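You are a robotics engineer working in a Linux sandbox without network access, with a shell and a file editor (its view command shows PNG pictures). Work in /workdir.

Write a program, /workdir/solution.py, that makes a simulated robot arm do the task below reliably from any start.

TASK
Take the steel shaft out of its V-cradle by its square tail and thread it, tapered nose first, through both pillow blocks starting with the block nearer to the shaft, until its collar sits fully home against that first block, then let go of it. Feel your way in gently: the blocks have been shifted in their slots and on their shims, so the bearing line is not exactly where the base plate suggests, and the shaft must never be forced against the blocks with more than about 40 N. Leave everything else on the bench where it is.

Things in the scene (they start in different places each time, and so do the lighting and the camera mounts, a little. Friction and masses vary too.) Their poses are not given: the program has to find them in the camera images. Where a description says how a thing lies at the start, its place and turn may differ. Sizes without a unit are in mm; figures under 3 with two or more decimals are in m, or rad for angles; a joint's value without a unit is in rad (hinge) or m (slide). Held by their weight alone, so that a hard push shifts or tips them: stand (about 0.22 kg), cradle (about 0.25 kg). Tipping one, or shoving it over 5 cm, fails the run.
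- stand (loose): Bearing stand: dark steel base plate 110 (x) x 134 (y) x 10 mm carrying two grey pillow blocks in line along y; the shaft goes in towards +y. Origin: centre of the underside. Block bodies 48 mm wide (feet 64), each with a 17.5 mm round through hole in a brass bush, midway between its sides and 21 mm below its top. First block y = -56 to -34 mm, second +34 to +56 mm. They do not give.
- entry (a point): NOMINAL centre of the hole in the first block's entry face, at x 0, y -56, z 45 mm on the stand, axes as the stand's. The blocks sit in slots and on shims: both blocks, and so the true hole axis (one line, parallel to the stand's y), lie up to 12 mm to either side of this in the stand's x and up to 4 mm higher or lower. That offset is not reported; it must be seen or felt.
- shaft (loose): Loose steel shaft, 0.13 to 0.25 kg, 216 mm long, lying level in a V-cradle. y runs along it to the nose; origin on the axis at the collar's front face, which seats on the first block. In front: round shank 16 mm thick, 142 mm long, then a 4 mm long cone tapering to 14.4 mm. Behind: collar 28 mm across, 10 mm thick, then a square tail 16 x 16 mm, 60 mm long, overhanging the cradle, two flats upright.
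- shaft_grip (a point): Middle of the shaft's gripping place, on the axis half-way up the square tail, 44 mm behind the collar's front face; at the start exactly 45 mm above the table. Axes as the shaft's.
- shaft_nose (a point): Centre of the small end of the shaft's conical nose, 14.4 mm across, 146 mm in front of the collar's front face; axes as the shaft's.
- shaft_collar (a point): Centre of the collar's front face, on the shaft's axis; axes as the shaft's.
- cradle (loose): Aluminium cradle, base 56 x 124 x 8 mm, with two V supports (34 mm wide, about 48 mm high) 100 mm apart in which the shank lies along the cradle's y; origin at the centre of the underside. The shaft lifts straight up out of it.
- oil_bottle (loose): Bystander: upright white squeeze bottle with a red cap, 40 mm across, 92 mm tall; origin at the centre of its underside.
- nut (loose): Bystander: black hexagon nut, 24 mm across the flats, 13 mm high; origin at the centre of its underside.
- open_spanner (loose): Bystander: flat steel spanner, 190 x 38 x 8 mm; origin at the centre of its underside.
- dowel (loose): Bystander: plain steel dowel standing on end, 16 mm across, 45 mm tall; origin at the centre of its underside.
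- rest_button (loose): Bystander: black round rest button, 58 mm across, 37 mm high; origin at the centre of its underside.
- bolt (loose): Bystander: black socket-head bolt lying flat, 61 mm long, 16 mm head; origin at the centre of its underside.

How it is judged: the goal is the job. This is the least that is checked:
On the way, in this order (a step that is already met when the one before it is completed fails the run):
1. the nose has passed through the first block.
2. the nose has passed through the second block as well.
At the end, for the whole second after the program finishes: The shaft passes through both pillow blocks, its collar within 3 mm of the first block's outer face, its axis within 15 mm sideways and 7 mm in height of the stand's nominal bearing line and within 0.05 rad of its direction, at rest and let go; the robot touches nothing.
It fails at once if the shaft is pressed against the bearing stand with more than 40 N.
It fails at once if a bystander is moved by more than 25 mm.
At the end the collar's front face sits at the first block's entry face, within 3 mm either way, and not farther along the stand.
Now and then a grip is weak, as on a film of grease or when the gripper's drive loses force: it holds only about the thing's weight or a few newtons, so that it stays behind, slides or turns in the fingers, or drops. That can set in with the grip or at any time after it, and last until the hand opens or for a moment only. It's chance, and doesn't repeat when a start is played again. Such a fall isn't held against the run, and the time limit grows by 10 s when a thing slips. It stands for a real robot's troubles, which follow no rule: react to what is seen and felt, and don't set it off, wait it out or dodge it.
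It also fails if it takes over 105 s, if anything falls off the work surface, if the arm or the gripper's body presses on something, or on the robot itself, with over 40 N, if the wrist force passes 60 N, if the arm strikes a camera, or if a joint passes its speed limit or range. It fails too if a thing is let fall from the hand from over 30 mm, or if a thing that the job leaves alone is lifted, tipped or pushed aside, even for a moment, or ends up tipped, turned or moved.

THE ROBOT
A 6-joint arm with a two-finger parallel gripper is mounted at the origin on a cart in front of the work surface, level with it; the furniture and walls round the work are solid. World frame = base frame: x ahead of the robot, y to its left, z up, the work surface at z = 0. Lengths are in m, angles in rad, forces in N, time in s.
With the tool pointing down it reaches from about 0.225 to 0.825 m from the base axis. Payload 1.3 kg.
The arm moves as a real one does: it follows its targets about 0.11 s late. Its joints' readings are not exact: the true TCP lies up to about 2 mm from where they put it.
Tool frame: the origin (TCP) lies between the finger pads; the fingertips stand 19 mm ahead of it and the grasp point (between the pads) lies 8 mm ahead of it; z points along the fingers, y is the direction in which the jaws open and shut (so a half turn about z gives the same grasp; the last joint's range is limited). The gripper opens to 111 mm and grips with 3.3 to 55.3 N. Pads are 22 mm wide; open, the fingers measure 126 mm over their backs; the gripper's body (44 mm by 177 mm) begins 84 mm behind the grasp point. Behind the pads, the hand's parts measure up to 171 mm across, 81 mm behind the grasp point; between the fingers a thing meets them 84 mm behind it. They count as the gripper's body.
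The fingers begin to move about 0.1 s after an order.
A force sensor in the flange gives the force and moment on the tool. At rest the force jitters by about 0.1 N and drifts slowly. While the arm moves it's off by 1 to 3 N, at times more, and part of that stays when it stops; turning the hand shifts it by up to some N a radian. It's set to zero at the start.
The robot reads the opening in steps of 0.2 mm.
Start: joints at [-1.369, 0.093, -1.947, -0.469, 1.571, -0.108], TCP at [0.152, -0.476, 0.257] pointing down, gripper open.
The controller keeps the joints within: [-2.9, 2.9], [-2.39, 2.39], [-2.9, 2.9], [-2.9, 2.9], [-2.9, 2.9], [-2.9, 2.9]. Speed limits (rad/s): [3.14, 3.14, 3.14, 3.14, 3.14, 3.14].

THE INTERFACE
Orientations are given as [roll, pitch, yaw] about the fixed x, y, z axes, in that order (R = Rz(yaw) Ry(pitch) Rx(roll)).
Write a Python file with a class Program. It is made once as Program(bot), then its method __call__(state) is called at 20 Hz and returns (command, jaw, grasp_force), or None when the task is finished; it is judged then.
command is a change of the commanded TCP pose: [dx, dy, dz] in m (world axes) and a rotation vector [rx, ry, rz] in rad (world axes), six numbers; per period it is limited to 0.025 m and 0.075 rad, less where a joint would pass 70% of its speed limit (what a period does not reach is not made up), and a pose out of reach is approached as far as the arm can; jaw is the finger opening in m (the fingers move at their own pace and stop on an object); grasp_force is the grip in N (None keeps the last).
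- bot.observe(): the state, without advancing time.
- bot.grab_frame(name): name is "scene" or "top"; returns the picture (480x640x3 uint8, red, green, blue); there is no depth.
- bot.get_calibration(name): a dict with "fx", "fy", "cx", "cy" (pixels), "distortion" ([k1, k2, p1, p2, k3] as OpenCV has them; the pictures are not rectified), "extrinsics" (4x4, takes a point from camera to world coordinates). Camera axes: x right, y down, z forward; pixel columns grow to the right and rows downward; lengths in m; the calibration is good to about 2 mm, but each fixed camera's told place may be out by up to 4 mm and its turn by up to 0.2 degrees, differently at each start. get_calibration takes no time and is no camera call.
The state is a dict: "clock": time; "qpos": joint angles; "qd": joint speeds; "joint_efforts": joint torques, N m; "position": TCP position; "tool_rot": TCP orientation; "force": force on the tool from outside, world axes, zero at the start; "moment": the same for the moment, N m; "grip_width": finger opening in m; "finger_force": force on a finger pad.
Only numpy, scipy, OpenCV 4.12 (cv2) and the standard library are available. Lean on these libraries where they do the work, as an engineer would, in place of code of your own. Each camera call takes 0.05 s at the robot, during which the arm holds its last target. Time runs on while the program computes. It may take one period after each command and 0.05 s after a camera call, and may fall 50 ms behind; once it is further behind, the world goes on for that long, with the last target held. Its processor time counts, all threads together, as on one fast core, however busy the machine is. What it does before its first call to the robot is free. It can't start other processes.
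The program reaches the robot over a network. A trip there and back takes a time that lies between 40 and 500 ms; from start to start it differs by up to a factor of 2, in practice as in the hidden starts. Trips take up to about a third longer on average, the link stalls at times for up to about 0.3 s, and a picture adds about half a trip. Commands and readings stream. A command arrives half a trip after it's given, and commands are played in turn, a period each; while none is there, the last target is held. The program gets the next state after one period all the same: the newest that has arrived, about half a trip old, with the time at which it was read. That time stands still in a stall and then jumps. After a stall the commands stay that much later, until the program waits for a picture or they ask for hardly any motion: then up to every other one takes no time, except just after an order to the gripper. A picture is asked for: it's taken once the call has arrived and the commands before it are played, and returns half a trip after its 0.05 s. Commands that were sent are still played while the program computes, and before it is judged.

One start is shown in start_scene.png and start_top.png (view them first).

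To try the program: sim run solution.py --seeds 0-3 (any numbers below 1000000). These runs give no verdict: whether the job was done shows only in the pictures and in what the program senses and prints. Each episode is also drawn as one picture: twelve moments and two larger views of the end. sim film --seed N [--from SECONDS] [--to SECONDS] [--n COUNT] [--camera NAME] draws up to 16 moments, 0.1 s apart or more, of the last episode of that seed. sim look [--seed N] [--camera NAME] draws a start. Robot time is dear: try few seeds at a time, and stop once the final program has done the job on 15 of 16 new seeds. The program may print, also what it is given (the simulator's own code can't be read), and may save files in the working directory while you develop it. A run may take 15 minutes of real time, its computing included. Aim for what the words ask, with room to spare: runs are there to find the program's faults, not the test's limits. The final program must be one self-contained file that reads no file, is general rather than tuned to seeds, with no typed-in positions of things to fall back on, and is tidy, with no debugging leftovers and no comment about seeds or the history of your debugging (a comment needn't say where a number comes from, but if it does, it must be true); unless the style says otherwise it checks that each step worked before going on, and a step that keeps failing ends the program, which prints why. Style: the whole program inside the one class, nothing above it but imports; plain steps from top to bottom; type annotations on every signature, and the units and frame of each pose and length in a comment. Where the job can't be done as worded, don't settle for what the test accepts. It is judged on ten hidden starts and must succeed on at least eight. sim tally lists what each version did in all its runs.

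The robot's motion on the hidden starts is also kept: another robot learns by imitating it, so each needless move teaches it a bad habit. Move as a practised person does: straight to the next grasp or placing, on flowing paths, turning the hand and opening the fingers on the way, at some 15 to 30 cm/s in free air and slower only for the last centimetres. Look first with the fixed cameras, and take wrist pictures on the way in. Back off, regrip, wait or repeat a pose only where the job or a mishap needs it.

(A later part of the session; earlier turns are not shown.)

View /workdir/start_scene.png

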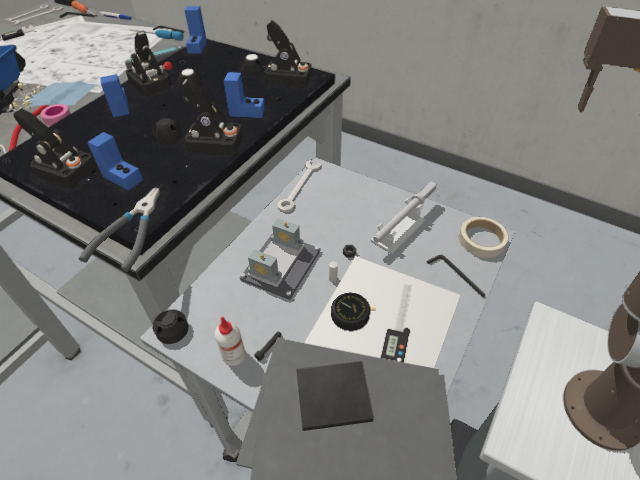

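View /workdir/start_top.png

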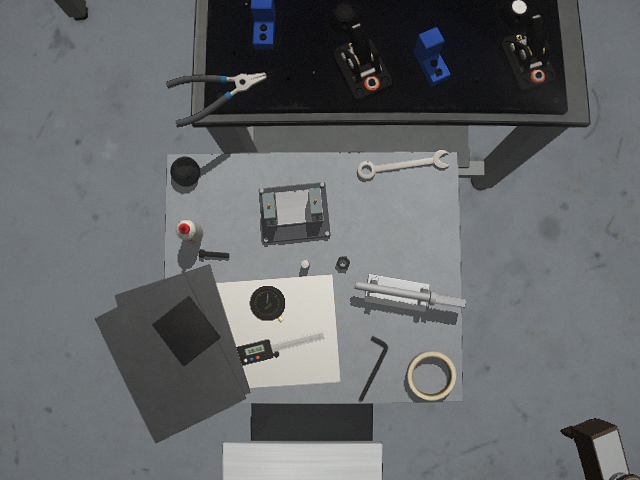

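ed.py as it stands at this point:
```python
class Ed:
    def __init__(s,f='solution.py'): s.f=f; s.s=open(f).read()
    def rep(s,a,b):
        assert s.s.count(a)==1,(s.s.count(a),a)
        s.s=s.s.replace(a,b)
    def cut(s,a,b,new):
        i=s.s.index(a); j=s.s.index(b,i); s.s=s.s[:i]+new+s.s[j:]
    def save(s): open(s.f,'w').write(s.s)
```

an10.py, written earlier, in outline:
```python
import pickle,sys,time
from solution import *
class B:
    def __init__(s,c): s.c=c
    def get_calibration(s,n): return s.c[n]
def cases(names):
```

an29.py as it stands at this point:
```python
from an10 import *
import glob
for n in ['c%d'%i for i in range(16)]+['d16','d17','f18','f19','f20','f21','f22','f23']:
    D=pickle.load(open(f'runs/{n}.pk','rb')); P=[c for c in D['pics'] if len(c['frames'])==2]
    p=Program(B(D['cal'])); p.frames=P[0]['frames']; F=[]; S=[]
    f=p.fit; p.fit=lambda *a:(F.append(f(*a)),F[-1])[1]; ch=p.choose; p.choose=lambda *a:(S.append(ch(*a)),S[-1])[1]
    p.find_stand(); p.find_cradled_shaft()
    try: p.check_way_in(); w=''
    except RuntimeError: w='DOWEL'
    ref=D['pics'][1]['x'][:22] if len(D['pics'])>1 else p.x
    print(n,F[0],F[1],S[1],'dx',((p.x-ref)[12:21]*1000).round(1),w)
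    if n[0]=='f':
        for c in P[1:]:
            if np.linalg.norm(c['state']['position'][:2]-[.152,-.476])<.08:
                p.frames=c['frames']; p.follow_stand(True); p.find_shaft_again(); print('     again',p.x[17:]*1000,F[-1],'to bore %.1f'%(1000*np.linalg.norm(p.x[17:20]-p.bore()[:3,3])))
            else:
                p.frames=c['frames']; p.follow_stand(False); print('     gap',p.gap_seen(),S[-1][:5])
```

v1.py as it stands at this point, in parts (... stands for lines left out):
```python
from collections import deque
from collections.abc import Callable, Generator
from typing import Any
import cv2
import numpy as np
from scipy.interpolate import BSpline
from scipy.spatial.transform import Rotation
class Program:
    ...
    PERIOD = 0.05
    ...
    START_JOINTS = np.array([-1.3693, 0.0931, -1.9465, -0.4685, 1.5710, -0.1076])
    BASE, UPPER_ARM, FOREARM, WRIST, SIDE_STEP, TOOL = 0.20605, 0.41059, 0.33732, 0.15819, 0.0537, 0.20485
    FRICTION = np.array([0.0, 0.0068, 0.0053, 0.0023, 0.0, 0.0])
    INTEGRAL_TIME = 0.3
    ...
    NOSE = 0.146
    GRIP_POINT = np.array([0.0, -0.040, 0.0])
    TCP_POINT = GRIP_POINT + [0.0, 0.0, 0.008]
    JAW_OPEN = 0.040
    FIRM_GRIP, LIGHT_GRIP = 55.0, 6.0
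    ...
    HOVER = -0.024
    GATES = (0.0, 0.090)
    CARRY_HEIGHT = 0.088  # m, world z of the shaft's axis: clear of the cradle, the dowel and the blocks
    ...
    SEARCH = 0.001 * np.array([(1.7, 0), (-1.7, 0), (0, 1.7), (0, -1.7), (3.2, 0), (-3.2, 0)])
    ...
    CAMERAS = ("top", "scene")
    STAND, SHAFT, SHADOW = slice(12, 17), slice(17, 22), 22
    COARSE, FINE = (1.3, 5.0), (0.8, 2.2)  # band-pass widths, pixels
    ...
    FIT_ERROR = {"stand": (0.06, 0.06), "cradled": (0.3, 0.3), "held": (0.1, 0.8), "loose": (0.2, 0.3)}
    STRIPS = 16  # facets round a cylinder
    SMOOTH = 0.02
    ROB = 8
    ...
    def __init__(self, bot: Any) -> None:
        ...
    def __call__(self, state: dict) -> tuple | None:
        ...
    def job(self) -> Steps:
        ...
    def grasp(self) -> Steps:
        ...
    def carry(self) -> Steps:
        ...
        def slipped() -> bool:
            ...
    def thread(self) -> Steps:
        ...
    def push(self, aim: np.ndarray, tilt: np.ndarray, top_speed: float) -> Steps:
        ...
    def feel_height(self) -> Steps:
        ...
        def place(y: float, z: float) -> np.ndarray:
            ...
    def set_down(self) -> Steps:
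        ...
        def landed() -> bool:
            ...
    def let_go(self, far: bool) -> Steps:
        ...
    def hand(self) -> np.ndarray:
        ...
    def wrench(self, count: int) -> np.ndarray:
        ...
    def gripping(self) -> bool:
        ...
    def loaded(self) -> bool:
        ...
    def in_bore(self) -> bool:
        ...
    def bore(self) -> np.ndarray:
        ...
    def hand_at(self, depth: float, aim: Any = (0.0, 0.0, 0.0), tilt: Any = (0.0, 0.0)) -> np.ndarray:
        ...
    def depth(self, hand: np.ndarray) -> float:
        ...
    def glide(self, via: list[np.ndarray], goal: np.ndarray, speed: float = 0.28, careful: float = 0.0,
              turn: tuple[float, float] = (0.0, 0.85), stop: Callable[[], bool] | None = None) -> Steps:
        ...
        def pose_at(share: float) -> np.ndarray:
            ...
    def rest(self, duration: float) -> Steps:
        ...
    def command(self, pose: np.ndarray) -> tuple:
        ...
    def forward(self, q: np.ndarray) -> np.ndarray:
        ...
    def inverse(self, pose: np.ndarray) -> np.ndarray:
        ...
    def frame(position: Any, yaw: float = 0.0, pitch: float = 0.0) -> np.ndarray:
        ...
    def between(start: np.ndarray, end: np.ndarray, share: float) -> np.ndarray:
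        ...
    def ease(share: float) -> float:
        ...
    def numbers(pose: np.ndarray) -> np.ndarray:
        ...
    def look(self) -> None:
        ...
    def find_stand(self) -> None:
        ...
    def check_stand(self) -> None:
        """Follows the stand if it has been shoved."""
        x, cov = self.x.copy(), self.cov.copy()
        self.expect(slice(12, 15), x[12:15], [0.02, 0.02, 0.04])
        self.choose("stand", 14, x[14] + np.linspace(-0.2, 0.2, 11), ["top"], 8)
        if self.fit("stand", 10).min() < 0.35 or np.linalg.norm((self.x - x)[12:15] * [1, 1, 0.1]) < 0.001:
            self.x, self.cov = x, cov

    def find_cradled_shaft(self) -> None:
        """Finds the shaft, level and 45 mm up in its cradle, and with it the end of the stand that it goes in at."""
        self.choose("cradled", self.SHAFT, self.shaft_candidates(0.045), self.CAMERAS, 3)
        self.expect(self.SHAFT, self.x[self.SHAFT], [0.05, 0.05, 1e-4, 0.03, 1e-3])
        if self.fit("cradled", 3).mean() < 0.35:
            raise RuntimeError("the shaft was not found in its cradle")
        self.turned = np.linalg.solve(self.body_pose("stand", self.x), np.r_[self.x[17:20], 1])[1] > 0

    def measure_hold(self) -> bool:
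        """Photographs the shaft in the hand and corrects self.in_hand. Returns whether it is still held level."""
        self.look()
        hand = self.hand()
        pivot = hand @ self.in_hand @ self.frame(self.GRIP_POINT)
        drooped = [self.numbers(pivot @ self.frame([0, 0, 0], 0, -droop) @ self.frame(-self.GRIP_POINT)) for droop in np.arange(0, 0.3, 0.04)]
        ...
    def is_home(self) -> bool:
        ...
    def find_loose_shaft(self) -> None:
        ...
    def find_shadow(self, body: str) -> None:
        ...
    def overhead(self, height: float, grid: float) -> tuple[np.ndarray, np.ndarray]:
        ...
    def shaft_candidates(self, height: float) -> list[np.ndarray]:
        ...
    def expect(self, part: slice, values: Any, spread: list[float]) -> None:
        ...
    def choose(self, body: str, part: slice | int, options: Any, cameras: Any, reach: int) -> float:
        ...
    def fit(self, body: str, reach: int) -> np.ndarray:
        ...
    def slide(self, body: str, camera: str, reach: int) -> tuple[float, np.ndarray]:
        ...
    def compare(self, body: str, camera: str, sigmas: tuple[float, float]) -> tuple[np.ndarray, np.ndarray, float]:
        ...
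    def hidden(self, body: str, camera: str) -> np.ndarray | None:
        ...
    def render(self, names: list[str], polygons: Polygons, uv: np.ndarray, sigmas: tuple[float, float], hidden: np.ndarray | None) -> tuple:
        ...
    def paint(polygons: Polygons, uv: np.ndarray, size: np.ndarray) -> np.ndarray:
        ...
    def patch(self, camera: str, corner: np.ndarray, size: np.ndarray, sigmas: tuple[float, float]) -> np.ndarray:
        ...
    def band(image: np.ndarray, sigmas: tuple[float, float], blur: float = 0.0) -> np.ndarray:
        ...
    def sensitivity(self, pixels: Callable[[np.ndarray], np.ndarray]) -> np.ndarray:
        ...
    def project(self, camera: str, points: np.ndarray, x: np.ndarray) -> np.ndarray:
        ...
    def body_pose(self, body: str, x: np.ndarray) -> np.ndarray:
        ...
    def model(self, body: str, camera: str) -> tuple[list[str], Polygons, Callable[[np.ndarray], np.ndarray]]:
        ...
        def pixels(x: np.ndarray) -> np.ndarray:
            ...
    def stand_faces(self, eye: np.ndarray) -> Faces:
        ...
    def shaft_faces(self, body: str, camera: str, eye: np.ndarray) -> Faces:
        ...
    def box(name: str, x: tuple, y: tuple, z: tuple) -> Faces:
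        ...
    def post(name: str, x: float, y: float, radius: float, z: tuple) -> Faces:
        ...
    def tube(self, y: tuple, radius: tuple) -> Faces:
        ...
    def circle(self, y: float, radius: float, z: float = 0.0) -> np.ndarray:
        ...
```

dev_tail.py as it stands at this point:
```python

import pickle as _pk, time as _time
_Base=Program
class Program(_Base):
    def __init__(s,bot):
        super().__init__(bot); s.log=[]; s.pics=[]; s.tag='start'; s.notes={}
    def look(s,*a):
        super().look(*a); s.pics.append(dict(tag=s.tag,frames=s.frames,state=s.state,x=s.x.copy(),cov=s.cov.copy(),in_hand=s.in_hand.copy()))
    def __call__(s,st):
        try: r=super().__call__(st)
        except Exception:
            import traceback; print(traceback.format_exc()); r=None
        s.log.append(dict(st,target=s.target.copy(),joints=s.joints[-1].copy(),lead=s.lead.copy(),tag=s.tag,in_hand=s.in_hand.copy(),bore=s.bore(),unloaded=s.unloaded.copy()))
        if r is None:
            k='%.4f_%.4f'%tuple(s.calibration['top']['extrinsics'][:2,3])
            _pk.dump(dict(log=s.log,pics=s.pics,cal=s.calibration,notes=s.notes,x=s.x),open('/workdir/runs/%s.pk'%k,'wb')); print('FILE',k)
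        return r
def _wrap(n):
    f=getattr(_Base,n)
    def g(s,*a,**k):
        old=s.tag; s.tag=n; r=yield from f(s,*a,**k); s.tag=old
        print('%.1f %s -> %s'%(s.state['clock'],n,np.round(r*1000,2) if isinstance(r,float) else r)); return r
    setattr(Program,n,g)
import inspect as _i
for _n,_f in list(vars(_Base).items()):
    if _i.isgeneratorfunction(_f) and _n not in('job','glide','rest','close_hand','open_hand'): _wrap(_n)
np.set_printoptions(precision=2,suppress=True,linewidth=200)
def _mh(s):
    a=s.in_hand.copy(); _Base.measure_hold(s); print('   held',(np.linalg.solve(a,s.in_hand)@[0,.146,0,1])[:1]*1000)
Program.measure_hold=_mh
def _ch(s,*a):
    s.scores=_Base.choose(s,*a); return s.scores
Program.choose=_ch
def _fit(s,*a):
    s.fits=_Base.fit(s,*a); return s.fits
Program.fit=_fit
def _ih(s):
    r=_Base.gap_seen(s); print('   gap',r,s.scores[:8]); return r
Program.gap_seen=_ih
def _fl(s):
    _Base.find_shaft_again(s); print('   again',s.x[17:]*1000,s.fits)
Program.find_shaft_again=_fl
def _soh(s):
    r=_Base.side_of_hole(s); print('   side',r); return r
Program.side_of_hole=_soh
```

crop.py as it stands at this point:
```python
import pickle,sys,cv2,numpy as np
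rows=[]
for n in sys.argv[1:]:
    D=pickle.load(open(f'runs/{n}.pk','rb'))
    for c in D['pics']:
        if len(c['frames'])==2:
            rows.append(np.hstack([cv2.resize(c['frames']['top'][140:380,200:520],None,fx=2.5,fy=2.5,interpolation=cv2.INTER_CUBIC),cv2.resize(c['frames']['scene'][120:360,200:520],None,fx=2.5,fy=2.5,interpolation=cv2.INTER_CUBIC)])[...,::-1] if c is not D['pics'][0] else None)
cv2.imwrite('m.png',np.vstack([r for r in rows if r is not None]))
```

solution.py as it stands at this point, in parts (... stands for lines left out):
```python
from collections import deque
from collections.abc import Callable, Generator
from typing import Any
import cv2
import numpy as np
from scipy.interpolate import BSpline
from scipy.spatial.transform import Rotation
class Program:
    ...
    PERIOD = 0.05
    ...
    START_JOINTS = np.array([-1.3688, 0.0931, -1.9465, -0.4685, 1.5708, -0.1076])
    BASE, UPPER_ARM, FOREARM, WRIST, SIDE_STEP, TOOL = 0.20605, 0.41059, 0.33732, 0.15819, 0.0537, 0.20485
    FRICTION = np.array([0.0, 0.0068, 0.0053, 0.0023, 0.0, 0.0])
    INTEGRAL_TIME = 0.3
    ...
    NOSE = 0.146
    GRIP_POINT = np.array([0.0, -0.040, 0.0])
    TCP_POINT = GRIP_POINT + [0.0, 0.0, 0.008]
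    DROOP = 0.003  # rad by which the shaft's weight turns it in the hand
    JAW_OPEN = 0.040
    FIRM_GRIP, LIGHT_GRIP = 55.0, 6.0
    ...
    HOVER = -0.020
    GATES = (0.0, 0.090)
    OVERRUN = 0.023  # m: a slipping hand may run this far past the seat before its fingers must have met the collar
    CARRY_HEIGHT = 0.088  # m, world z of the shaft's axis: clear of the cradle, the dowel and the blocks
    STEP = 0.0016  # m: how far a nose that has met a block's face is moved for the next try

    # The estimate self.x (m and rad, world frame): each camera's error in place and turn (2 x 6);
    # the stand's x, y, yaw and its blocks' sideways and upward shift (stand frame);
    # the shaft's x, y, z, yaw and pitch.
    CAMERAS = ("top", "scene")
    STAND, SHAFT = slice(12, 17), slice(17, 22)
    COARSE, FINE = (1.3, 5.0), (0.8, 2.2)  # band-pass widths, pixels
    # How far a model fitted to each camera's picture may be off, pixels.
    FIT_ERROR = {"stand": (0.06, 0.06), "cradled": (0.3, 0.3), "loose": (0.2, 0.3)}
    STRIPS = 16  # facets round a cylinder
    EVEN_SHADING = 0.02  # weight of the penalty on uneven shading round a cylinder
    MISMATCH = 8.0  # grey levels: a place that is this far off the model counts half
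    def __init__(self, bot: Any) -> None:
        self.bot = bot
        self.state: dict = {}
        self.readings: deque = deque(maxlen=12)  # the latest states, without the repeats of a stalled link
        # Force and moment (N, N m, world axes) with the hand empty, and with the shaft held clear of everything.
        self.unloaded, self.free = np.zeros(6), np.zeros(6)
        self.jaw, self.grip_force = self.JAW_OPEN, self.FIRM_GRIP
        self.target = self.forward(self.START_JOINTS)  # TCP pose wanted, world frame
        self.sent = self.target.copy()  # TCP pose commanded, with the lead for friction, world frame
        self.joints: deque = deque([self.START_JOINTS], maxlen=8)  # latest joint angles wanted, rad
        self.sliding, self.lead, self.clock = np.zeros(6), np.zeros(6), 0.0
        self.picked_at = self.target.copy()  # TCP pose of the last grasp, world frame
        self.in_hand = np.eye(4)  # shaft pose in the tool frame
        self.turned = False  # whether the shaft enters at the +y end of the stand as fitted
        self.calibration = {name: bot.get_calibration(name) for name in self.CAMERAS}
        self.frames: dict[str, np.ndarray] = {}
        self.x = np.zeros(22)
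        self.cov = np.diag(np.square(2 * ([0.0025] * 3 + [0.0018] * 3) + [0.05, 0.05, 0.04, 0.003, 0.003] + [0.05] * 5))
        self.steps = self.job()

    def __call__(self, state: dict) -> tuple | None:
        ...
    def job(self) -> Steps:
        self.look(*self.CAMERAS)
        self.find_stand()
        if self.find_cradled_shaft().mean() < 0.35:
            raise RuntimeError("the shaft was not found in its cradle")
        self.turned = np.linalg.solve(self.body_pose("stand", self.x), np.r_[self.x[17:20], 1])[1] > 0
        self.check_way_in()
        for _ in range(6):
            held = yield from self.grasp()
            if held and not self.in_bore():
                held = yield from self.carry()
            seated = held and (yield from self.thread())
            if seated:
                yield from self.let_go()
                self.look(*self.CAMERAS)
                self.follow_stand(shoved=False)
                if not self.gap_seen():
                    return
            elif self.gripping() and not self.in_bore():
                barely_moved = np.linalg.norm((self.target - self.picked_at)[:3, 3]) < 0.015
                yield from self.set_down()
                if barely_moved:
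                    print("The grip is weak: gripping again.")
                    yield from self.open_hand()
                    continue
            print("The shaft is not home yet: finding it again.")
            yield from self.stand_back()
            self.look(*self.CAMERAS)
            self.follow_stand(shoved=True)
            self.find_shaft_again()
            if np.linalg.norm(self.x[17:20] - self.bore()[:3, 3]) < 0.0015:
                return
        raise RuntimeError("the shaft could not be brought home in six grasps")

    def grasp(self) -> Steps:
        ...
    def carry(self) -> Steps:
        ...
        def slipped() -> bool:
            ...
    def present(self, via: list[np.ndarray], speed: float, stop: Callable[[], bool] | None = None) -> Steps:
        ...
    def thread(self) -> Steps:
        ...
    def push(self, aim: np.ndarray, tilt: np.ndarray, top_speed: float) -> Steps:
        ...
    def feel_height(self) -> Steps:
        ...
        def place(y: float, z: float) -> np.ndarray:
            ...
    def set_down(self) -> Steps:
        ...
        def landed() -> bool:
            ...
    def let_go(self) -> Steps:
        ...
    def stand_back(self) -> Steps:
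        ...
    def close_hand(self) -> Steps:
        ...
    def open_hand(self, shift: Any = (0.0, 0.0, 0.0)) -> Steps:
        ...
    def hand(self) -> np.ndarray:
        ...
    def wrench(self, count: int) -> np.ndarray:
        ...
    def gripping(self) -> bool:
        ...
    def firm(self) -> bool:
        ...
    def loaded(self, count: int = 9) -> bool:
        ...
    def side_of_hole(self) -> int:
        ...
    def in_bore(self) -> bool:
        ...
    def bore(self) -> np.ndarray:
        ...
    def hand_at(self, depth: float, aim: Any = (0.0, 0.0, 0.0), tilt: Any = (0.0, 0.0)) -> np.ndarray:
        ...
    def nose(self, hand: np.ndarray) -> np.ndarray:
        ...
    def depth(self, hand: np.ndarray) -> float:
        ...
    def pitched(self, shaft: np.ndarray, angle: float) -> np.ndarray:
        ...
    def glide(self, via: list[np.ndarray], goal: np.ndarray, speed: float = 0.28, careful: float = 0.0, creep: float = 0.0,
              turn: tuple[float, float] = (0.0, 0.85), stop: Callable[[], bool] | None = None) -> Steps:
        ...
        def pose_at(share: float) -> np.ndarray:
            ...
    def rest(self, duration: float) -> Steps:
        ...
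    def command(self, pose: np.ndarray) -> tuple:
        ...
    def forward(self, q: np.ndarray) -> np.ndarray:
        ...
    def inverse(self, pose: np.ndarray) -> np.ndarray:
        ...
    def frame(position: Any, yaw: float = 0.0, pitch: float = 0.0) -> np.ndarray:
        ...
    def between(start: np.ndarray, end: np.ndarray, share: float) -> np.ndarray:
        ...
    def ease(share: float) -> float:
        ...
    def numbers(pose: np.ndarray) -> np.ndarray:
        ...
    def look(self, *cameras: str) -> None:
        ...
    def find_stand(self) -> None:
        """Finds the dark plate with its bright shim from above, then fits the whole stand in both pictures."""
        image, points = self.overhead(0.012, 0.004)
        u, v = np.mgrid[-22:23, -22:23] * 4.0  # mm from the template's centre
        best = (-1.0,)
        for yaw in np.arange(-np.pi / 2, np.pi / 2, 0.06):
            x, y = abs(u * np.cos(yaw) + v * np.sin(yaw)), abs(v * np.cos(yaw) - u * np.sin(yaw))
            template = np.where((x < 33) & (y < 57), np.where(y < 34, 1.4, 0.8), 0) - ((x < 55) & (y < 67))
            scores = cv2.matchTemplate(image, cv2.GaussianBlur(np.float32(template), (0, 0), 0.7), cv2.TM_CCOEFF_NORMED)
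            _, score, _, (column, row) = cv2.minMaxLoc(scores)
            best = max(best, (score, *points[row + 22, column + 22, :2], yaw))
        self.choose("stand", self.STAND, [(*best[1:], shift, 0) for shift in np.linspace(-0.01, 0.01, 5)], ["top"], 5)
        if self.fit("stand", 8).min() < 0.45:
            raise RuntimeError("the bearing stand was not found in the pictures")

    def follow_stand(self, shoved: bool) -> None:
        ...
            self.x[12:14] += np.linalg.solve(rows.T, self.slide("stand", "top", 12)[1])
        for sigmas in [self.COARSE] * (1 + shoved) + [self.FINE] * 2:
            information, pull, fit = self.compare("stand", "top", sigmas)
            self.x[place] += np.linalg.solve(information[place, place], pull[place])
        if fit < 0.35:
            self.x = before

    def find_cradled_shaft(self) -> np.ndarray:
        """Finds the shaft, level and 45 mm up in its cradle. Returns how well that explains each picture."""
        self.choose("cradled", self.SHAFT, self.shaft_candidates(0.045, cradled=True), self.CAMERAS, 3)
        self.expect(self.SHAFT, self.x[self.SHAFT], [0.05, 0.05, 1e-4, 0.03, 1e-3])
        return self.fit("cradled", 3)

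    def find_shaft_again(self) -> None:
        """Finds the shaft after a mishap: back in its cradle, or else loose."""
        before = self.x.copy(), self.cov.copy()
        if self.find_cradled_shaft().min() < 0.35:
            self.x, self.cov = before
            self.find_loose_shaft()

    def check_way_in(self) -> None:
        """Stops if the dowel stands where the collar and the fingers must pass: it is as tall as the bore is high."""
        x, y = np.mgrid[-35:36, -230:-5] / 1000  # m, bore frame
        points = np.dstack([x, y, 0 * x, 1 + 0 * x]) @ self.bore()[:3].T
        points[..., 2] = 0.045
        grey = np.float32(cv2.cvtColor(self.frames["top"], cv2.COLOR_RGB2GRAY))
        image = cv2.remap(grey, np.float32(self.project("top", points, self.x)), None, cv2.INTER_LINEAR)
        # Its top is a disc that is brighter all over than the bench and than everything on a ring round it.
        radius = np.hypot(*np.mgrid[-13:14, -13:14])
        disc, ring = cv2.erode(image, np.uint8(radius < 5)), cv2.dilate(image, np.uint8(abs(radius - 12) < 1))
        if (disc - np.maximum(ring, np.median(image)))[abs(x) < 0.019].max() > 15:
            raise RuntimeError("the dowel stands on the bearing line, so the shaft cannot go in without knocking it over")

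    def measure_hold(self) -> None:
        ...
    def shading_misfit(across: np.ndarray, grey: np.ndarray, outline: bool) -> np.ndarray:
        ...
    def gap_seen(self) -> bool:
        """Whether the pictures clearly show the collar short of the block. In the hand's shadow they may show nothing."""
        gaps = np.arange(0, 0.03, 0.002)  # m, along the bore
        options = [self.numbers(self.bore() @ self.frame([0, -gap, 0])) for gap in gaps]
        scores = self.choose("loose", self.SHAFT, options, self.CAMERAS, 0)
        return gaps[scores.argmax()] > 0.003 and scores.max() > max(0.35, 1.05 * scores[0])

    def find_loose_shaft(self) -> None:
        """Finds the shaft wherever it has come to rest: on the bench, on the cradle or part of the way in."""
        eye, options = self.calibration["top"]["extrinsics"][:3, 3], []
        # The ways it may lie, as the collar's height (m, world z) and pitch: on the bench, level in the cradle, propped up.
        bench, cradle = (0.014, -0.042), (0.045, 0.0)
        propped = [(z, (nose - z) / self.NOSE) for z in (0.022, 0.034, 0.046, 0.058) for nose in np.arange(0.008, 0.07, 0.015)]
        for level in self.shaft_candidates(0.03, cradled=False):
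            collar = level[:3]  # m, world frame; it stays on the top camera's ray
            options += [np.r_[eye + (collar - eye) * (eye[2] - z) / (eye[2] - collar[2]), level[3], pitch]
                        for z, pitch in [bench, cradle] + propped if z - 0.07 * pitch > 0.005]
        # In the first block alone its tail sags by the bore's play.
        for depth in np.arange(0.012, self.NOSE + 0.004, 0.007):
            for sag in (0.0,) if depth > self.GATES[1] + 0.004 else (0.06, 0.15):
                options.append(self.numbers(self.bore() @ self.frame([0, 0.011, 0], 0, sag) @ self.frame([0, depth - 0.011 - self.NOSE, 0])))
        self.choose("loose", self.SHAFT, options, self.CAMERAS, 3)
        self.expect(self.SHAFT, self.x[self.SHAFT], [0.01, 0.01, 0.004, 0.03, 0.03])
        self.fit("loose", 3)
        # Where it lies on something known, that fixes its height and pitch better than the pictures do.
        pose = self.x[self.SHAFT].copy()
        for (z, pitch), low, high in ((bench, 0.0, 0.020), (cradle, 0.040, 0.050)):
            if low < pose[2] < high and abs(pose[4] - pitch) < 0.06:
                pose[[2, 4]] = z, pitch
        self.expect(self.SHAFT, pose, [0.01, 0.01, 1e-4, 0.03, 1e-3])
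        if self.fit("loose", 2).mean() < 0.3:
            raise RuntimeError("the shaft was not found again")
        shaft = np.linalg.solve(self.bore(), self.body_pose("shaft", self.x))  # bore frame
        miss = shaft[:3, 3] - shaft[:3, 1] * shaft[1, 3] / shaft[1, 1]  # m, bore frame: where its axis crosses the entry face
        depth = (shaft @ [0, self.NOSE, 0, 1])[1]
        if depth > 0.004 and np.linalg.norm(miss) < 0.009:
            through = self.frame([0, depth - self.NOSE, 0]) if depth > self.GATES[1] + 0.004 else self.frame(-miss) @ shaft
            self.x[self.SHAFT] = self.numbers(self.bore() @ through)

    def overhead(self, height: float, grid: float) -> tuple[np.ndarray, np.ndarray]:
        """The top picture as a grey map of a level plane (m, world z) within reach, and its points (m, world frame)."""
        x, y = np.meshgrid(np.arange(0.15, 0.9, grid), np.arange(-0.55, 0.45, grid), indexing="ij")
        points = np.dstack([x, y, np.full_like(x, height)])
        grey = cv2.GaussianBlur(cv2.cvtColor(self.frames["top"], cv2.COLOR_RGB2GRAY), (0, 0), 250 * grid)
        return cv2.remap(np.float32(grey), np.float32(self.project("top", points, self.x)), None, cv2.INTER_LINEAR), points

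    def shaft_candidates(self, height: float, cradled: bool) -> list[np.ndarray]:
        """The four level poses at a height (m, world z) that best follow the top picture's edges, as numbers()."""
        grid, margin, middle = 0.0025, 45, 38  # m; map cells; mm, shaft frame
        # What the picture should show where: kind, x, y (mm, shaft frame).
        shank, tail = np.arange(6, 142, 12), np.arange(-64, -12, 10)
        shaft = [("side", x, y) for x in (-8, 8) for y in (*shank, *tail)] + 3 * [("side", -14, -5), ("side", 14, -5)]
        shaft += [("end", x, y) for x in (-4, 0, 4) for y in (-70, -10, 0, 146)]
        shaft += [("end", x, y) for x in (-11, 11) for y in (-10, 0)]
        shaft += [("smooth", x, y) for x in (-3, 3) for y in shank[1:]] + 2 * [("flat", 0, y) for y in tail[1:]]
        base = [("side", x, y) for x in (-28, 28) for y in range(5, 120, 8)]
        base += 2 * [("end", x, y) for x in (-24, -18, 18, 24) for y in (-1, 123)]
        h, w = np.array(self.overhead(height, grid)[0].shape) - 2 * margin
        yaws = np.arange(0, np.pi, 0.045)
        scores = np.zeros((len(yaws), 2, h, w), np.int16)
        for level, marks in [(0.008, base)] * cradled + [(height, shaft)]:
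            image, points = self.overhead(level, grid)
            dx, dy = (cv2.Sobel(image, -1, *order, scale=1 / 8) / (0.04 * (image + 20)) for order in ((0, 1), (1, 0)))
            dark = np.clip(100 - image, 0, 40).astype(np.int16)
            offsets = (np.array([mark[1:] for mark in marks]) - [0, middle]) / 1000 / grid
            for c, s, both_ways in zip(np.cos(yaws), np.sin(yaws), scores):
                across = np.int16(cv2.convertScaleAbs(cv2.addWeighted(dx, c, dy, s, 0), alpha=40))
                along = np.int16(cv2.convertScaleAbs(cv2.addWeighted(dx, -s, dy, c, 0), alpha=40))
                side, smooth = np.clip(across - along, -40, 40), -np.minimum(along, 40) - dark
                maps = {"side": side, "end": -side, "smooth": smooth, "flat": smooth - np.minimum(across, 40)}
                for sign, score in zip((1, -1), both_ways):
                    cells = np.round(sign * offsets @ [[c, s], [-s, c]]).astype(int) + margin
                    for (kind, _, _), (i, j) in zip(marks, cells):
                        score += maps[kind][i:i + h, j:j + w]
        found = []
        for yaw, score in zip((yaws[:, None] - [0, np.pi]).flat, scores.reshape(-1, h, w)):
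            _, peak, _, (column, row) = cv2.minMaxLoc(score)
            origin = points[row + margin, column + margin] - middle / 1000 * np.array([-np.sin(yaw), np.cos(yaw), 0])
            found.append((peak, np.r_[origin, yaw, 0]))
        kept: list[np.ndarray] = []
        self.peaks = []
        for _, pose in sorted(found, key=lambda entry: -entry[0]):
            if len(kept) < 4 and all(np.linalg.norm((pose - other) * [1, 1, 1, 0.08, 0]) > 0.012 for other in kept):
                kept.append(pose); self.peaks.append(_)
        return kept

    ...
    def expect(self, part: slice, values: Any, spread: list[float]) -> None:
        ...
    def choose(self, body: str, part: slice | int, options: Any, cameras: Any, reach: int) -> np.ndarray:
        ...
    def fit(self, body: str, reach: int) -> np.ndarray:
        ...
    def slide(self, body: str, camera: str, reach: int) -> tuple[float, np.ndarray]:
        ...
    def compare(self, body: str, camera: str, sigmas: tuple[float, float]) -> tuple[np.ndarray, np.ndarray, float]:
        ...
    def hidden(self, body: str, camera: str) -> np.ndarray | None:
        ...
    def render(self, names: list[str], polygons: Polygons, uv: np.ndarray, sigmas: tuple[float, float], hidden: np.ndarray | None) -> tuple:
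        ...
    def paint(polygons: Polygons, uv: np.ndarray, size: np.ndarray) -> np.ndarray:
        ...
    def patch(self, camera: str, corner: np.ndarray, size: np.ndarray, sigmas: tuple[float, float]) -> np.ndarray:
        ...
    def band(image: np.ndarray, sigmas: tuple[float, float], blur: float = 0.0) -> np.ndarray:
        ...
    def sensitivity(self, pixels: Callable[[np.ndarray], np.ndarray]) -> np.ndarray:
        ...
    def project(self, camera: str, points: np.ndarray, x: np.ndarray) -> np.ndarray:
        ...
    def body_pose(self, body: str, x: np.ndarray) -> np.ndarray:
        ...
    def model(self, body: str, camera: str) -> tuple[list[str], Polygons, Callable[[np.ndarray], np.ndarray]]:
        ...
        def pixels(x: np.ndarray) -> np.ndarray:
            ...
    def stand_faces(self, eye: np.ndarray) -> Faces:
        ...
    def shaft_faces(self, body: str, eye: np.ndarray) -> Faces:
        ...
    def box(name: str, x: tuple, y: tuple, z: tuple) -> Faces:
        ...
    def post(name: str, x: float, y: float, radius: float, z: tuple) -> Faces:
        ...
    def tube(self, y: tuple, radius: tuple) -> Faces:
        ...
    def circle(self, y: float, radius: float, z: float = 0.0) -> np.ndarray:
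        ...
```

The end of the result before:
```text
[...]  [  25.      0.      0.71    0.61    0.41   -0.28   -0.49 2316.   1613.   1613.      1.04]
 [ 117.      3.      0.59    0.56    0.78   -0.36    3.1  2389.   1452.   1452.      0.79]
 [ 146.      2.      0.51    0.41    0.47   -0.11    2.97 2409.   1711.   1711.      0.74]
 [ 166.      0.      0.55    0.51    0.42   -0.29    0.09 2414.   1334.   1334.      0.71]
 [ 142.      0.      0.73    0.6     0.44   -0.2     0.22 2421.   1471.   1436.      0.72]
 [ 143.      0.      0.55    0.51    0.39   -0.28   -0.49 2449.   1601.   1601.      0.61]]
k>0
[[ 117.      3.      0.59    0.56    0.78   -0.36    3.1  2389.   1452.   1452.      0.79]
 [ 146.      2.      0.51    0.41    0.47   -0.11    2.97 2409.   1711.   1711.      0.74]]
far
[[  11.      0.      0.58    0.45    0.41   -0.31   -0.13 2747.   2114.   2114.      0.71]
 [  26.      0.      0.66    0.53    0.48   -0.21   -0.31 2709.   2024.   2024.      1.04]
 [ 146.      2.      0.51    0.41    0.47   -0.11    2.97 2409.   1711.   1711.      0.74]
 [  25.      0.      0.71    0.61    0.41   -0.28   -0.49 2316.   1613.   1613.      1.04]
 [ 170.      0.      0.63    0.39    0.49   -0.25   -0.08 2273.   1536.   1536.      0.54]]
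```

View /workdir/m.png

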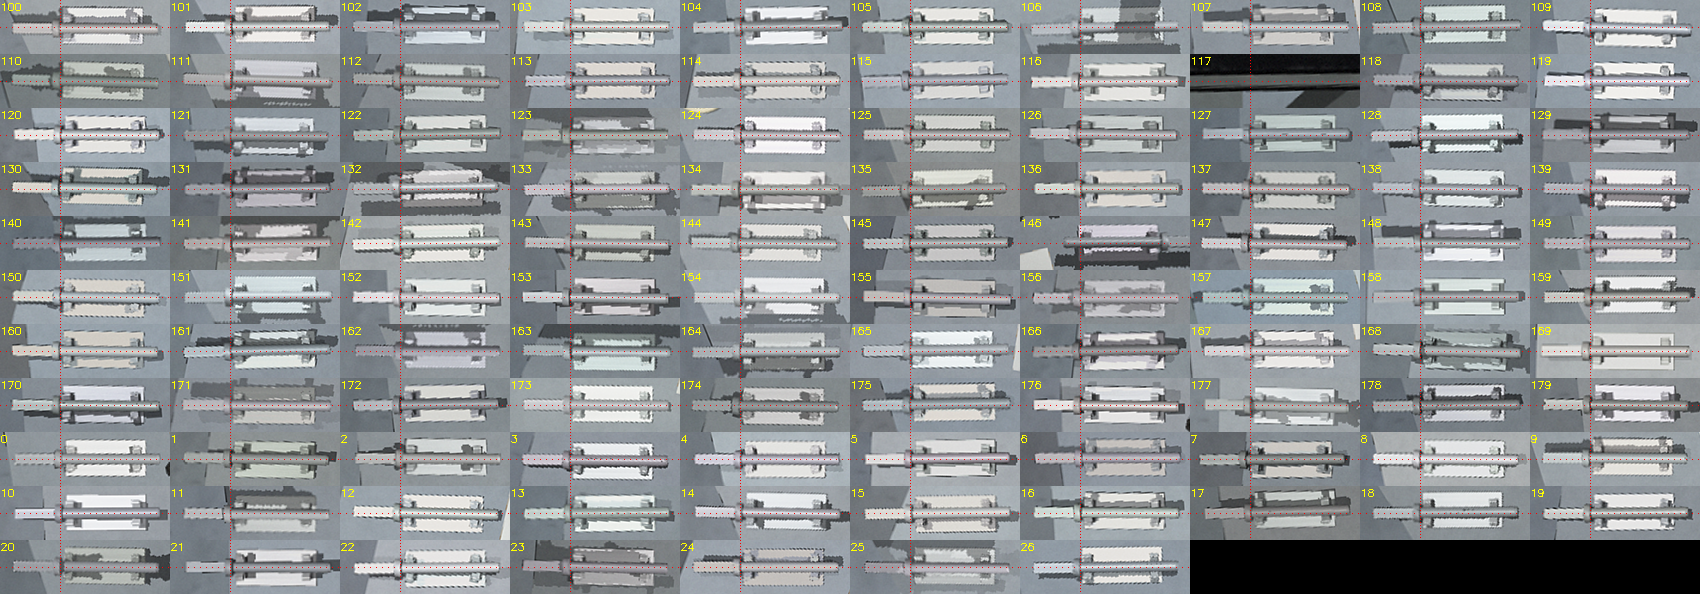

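```bash
cd /workdir && export OMP_NUM_THREADS=1 OPENBLAS_NUM_THREADS=1 && python3 - <<'E'
from ed import Ed
e=Ed()
e.cut('        if self.find_cradled_shaft().mean()','        self.turned = np','''        self.find_cradled_shaft()
''')
e.rep('''            yield from self.stand_back()
''','''            last_held = self.target
            yield from self.stand_back()
''')
e.rep('self.find_shaft_again()','self.find_loose_shaft(last_held)')
e.cut('    def find_cradled_shaft','    def check_way_in','''    def find_cradled_shaft(self) -> None:
        """Finds the shaft, level and 45 mm up in its cradle."""
        outlined = self.shaft_candidates(0.045, self.REACH, cradled=True)[0]
        self.expect(self.SHAFT, outlined, [0.05, 0.05, 1e-4, 0.03, 1e-3])
        if self.fit("cradled", 3).mean() < 0.35:
            raise RuntimeError("the shaft was not found in its cradle")
        self.in_cradle = self.x[self.SHAFT].copy()

''')
e.cut('    def find_loose_shaft','        # In the first block alone','''    def find_loose_shaft(self, last_held: np.ndarray) -> None:
        """Finds the shaft near the TCP pose (world frame) that last held it: on the bench, in the cradle or partly in."""
        heading = -last_held[:2, 0]
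        middle = last_held[:2, 3] + 0.08 * heading  # m, world x and y
        outlined = self.shaft_candidates(0.03, middle[:, None] + [-0.27, 0.27], cradled=False)
        outlined = [pose for pose in outlined if heading @ [-np.sin(pose[3]), np.cos(pose[3])] > 0.3]
        # The ways it may lie, as the collar's height (m, world z) and pitch: on the bench, level in the cradle, propped up.
        bench, cradle = (0.014, -0.042), (0.045, 0.0)
        propped = [(z, (nose - z) / self.NOSE) for z in (0.022, 0.034, 0.046, 0.058) for nose in np.arange(0.008, 0.07, 0.015)]
        eye, options = self.calibration["top"]["extrinsics"][:3, 3], [self.in_cradle]
        for level in outlined[:3]:
            ray = (level[:3] - eye) / (level[2] - eye[2])  # world frame; the collar stays on this ray of the top camera
            options += [np.r_[eye + ray * (z - eye[2]), level[3], pitch]
                        for z, pitch in [bench, cradle] + propped if z - 0.07 * pitch > 0.005]
''')
e.rep('''        # Where it lies on something known,''','''        if np.linalg.norm((self.x[self.SHAFT] - self.in_cradle) * [1, 1, 1, self.NOSE, 0]) < 0.02:
            return self.find_cradled_shaft()
        # Where it lies on something known,''')
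e.cut('    def overhead(','        points = np.dstack([x, y, np.full','''    def overhead(self, height: float, window: np.ndarray, grid: float) -> tuple[np.ndarray, np.ndarray]:
        """The top picture as a grey map of a level plane, and the map's points (all m, world frame)."""
        x, y = np.meshgrid(np.arange(*window[0], grid), np.arange(*window[1], grid), indexing="ij")
''')
e.rep('self.overhead(0.012, 0.004)','self.overhead(0.012, self.REACH, 0.004)')
e.rep('''    def shaft_candidates(self, height: float, cradled: bool) -> list[np.ndarray]:
        """The four level poses at a height (m, world z) that best follow the top picture's edges, as numbers()."""''','''    def shaft_candidates(self, height: float, window: np.ndarray, cradled: bool) -> list[np.ndarray]:
        """Level poses at a height in a window (m, world frame) that follow the top picture's edges, best first."""''')
e.rep('self.overhead(height, grid)[0]','self.overhead(height, window, grid)[0]')
e.rep('self.overhead(level, grid)','self.overhead(level, window, grid)')
e.rep('        self.peaks = []\n','')
e.rep('kept.append(pose); self.peaks.append(_)','kept.append(pose)')
e.rep('len(kept) < 4 and','len(kept) < 8 and')
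e.rep('''    STAND, SHAFT = slice''','''    REACH = np.array([[0.15, 0.9], [-0.55, 0.45]])  # m, world x and y ranges: where things are looked for
    STAND, SHAFT = slice''')
e.rep('''        self.turned = False ''','''        self.in_cradle = np.zeros(5)  # the shaft's part of self.x when it last lay in its cradle
        self.turned = False ''')
e.save()
e=Ed('dev_tail.py')
e.rep('''def _fl(s):
    _Base.find_shaft_again(s);''','''def _fl(s,h):
    _Base.find_loose_shaft(s,h);''')
e.rep('Program.find_shaft_again=_fl','Program.find_loose_shaft=_fl')
e.save()
E
cat > an29.py <<'E'
from an10 import *
for n in sys.argv[1:]:
    D=pickle.load(open(f'runs/{n}.pk','rb')); P=[c for c in D['pics'] if len(c['frames'])==2]; L=D['log']
    p=Program(B(D['cal'])); p.frames=P[0]['frames']; F=[]; S=[]
    f=p.fit; p.fit=lambda *a:(F.append(f(*a)),F[-1])[1]; ch=p.choose; p.choose=lambda *a:(S.append(ch(*a)),S[-1])[1]
    t=time.process_time(); p.find_stand(); p.find_cradled_shaft(); t=time.process_time()-t
    ref=D['pics'][1]['x'][:22] if len(D['pics'])>1 else p.x
    print(n,F[0],F[1],'dx',((p.x-ref)[12:21]*1000).round(1),'%.2f s'%t)
    if n[0] in 'fg':
        for c in P[1:3]:
            if np.linalg.norm(c['state']['position'][:2]-[.152,-.476])<.08:
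                h=[l for l in L if l['clock']<c['state']['clock'] and l['target'][2,3]<.062][-1]['target']
                p.frames=c['frames']; t=time.process_time(); p.follow_stand(True); p.find_loose_shaft(h); print('     again',p.x[17:]*1000,F[-1],'%.2f s'%(time.process_time()-t))
E
python3 an29.py c0 c1 c9 c10 c11 c14 d17 f18 f19 f20 f21 f22 f23 g24 g25 g26; python3 crop.py g24; python3 -c "
import cv2; cv2.imwrite('m.png',cv2.imread('m.png')[:600])"
```

View /workdir/m.png

```text
c0 [0.77 0.89] [0.75 0.54] dx [-0.  -0.1  0.2 -0.   0.   0.  -0.2 -0.   0.4] 2.51 s
c1 [0.8  0.83] [0.58 0.58] dx [ 0.   0.   0.1 -0.   0.   0.2 -0.  -0.   2.5] 1.59 s
c9 [0.87 0.9 ] [0.67 0.73] dx [-0.  -0.  -0.1 -0.   0.  -0.1 -0.1 -0.  -2.3] 1.55 s
c10 [0.81 0.87] [0.65 0.57] dx [ 0.  -0.1 -0.1 -0.   0.  -0.3 -0.3 -0.  -2.1] 1.65 s
c11 [0.7  0.72] [0.63 0.65] dx [ 0.  -0.   0.  -0.   0.   0.  -0.1 -0.   0.5] 1.89 s
c14 [0.79 0.83] [0.66 0.52] dx [0. 0. 0. 0. 0. 0. 0. 0. 0.] 2.07 s
d17 [0.85 0.92] [0.56 0.61] dx [-0.   0.  -0.   0.  -0.   0.   0.1  0.   0.3] 2.64 s
f18 [0.87 0.91] [0.75 0.53] dx [0. 0. 0. 0. 0. 0. 0. 0. 0.] 2.78 s
     again [ 418.42 -280.94   45.   -553.5     0.03] [0.74 0.5 ] 5.39 s
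f19 [0.84 0.86] [0.72 0.7 ] dx [0. 0. 0. 0. 0. 0. 0. 0. 0.] 1.75 s
     again [ 576.45 -193.48   25.18 -362.84 -127.91] [0.75 0.66] 2.81 s
f20 [0.67 0.7 ] [0.52 0.52] dx [0. 0. 0. 0. 0. 0. 0. 0. 0.] 1.54 s
     again [ 422.34 -281.92   45.   -353.13    0.06] [0.52 0.51] 2.91 s
f21 [0.77 0.84] [0.61 0.64] dx [0. 0. 0. 0. 0. 0. 0. 0. 0.] 1.46 s
     again [ 621.09  -62.03   42.97 -157.34  114.23] [0.75 0.82] 2.16 s
f22 [0.84 0.89] [0.78 0.79] dx [0. 0. 0. 0. 0. 0. 0. 0. 0.] 1.35 s
     again [ 655.28 -243.09   13.99   69.69  -42.06] [0.88 0.77] 1.75 s
f23 [0.78 0.8 ] [0.71 0.59] dx [-0.   0.   0.1  0.  -0.   0.2  0.2  0.   2.4] 1.41 s
     again [ 468.5  -257.9    44.99   68.09   -0.12] [0.71 0.6 ] 3.50 s
     again [ 570.52 -227.5    14.    -16.89  -42.01] [0.82 0.68] 1.99 s
g24 [0.9  0.92] [0.7 0.7] dx [0. 0. 0. 0. 0. 0. 0. 0. 0.] 1.75 s
     again [ 559.67 -230.85   14.    270.4   -41.98] [0.91 0.82] 3.39 s
     again [ 559.6  -230.81   14.    270.39  -41.99] [0.92 0.82] 1.84 s
g25 [0.78 0.82] [0.67 0.74] dx [  -0.2    0.2    0.1    0.    -0.1 -303.5 -373.5    0.  2651.3] 1.51 s
     again [ 407.79 -279.42   45.   -492.11   -0.  ] [0.68 0.74] 2.80 s
g26 [0.82 0.91] [0.7  0.68] dx [-0.   0.1 -0.   0.  -0.   0.   0.2  0.  -0.1] 1.64 s
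     again [ 681.69 -140.     13.99   79.41  -42.12] [0.9  0.81] 1.94 s
```

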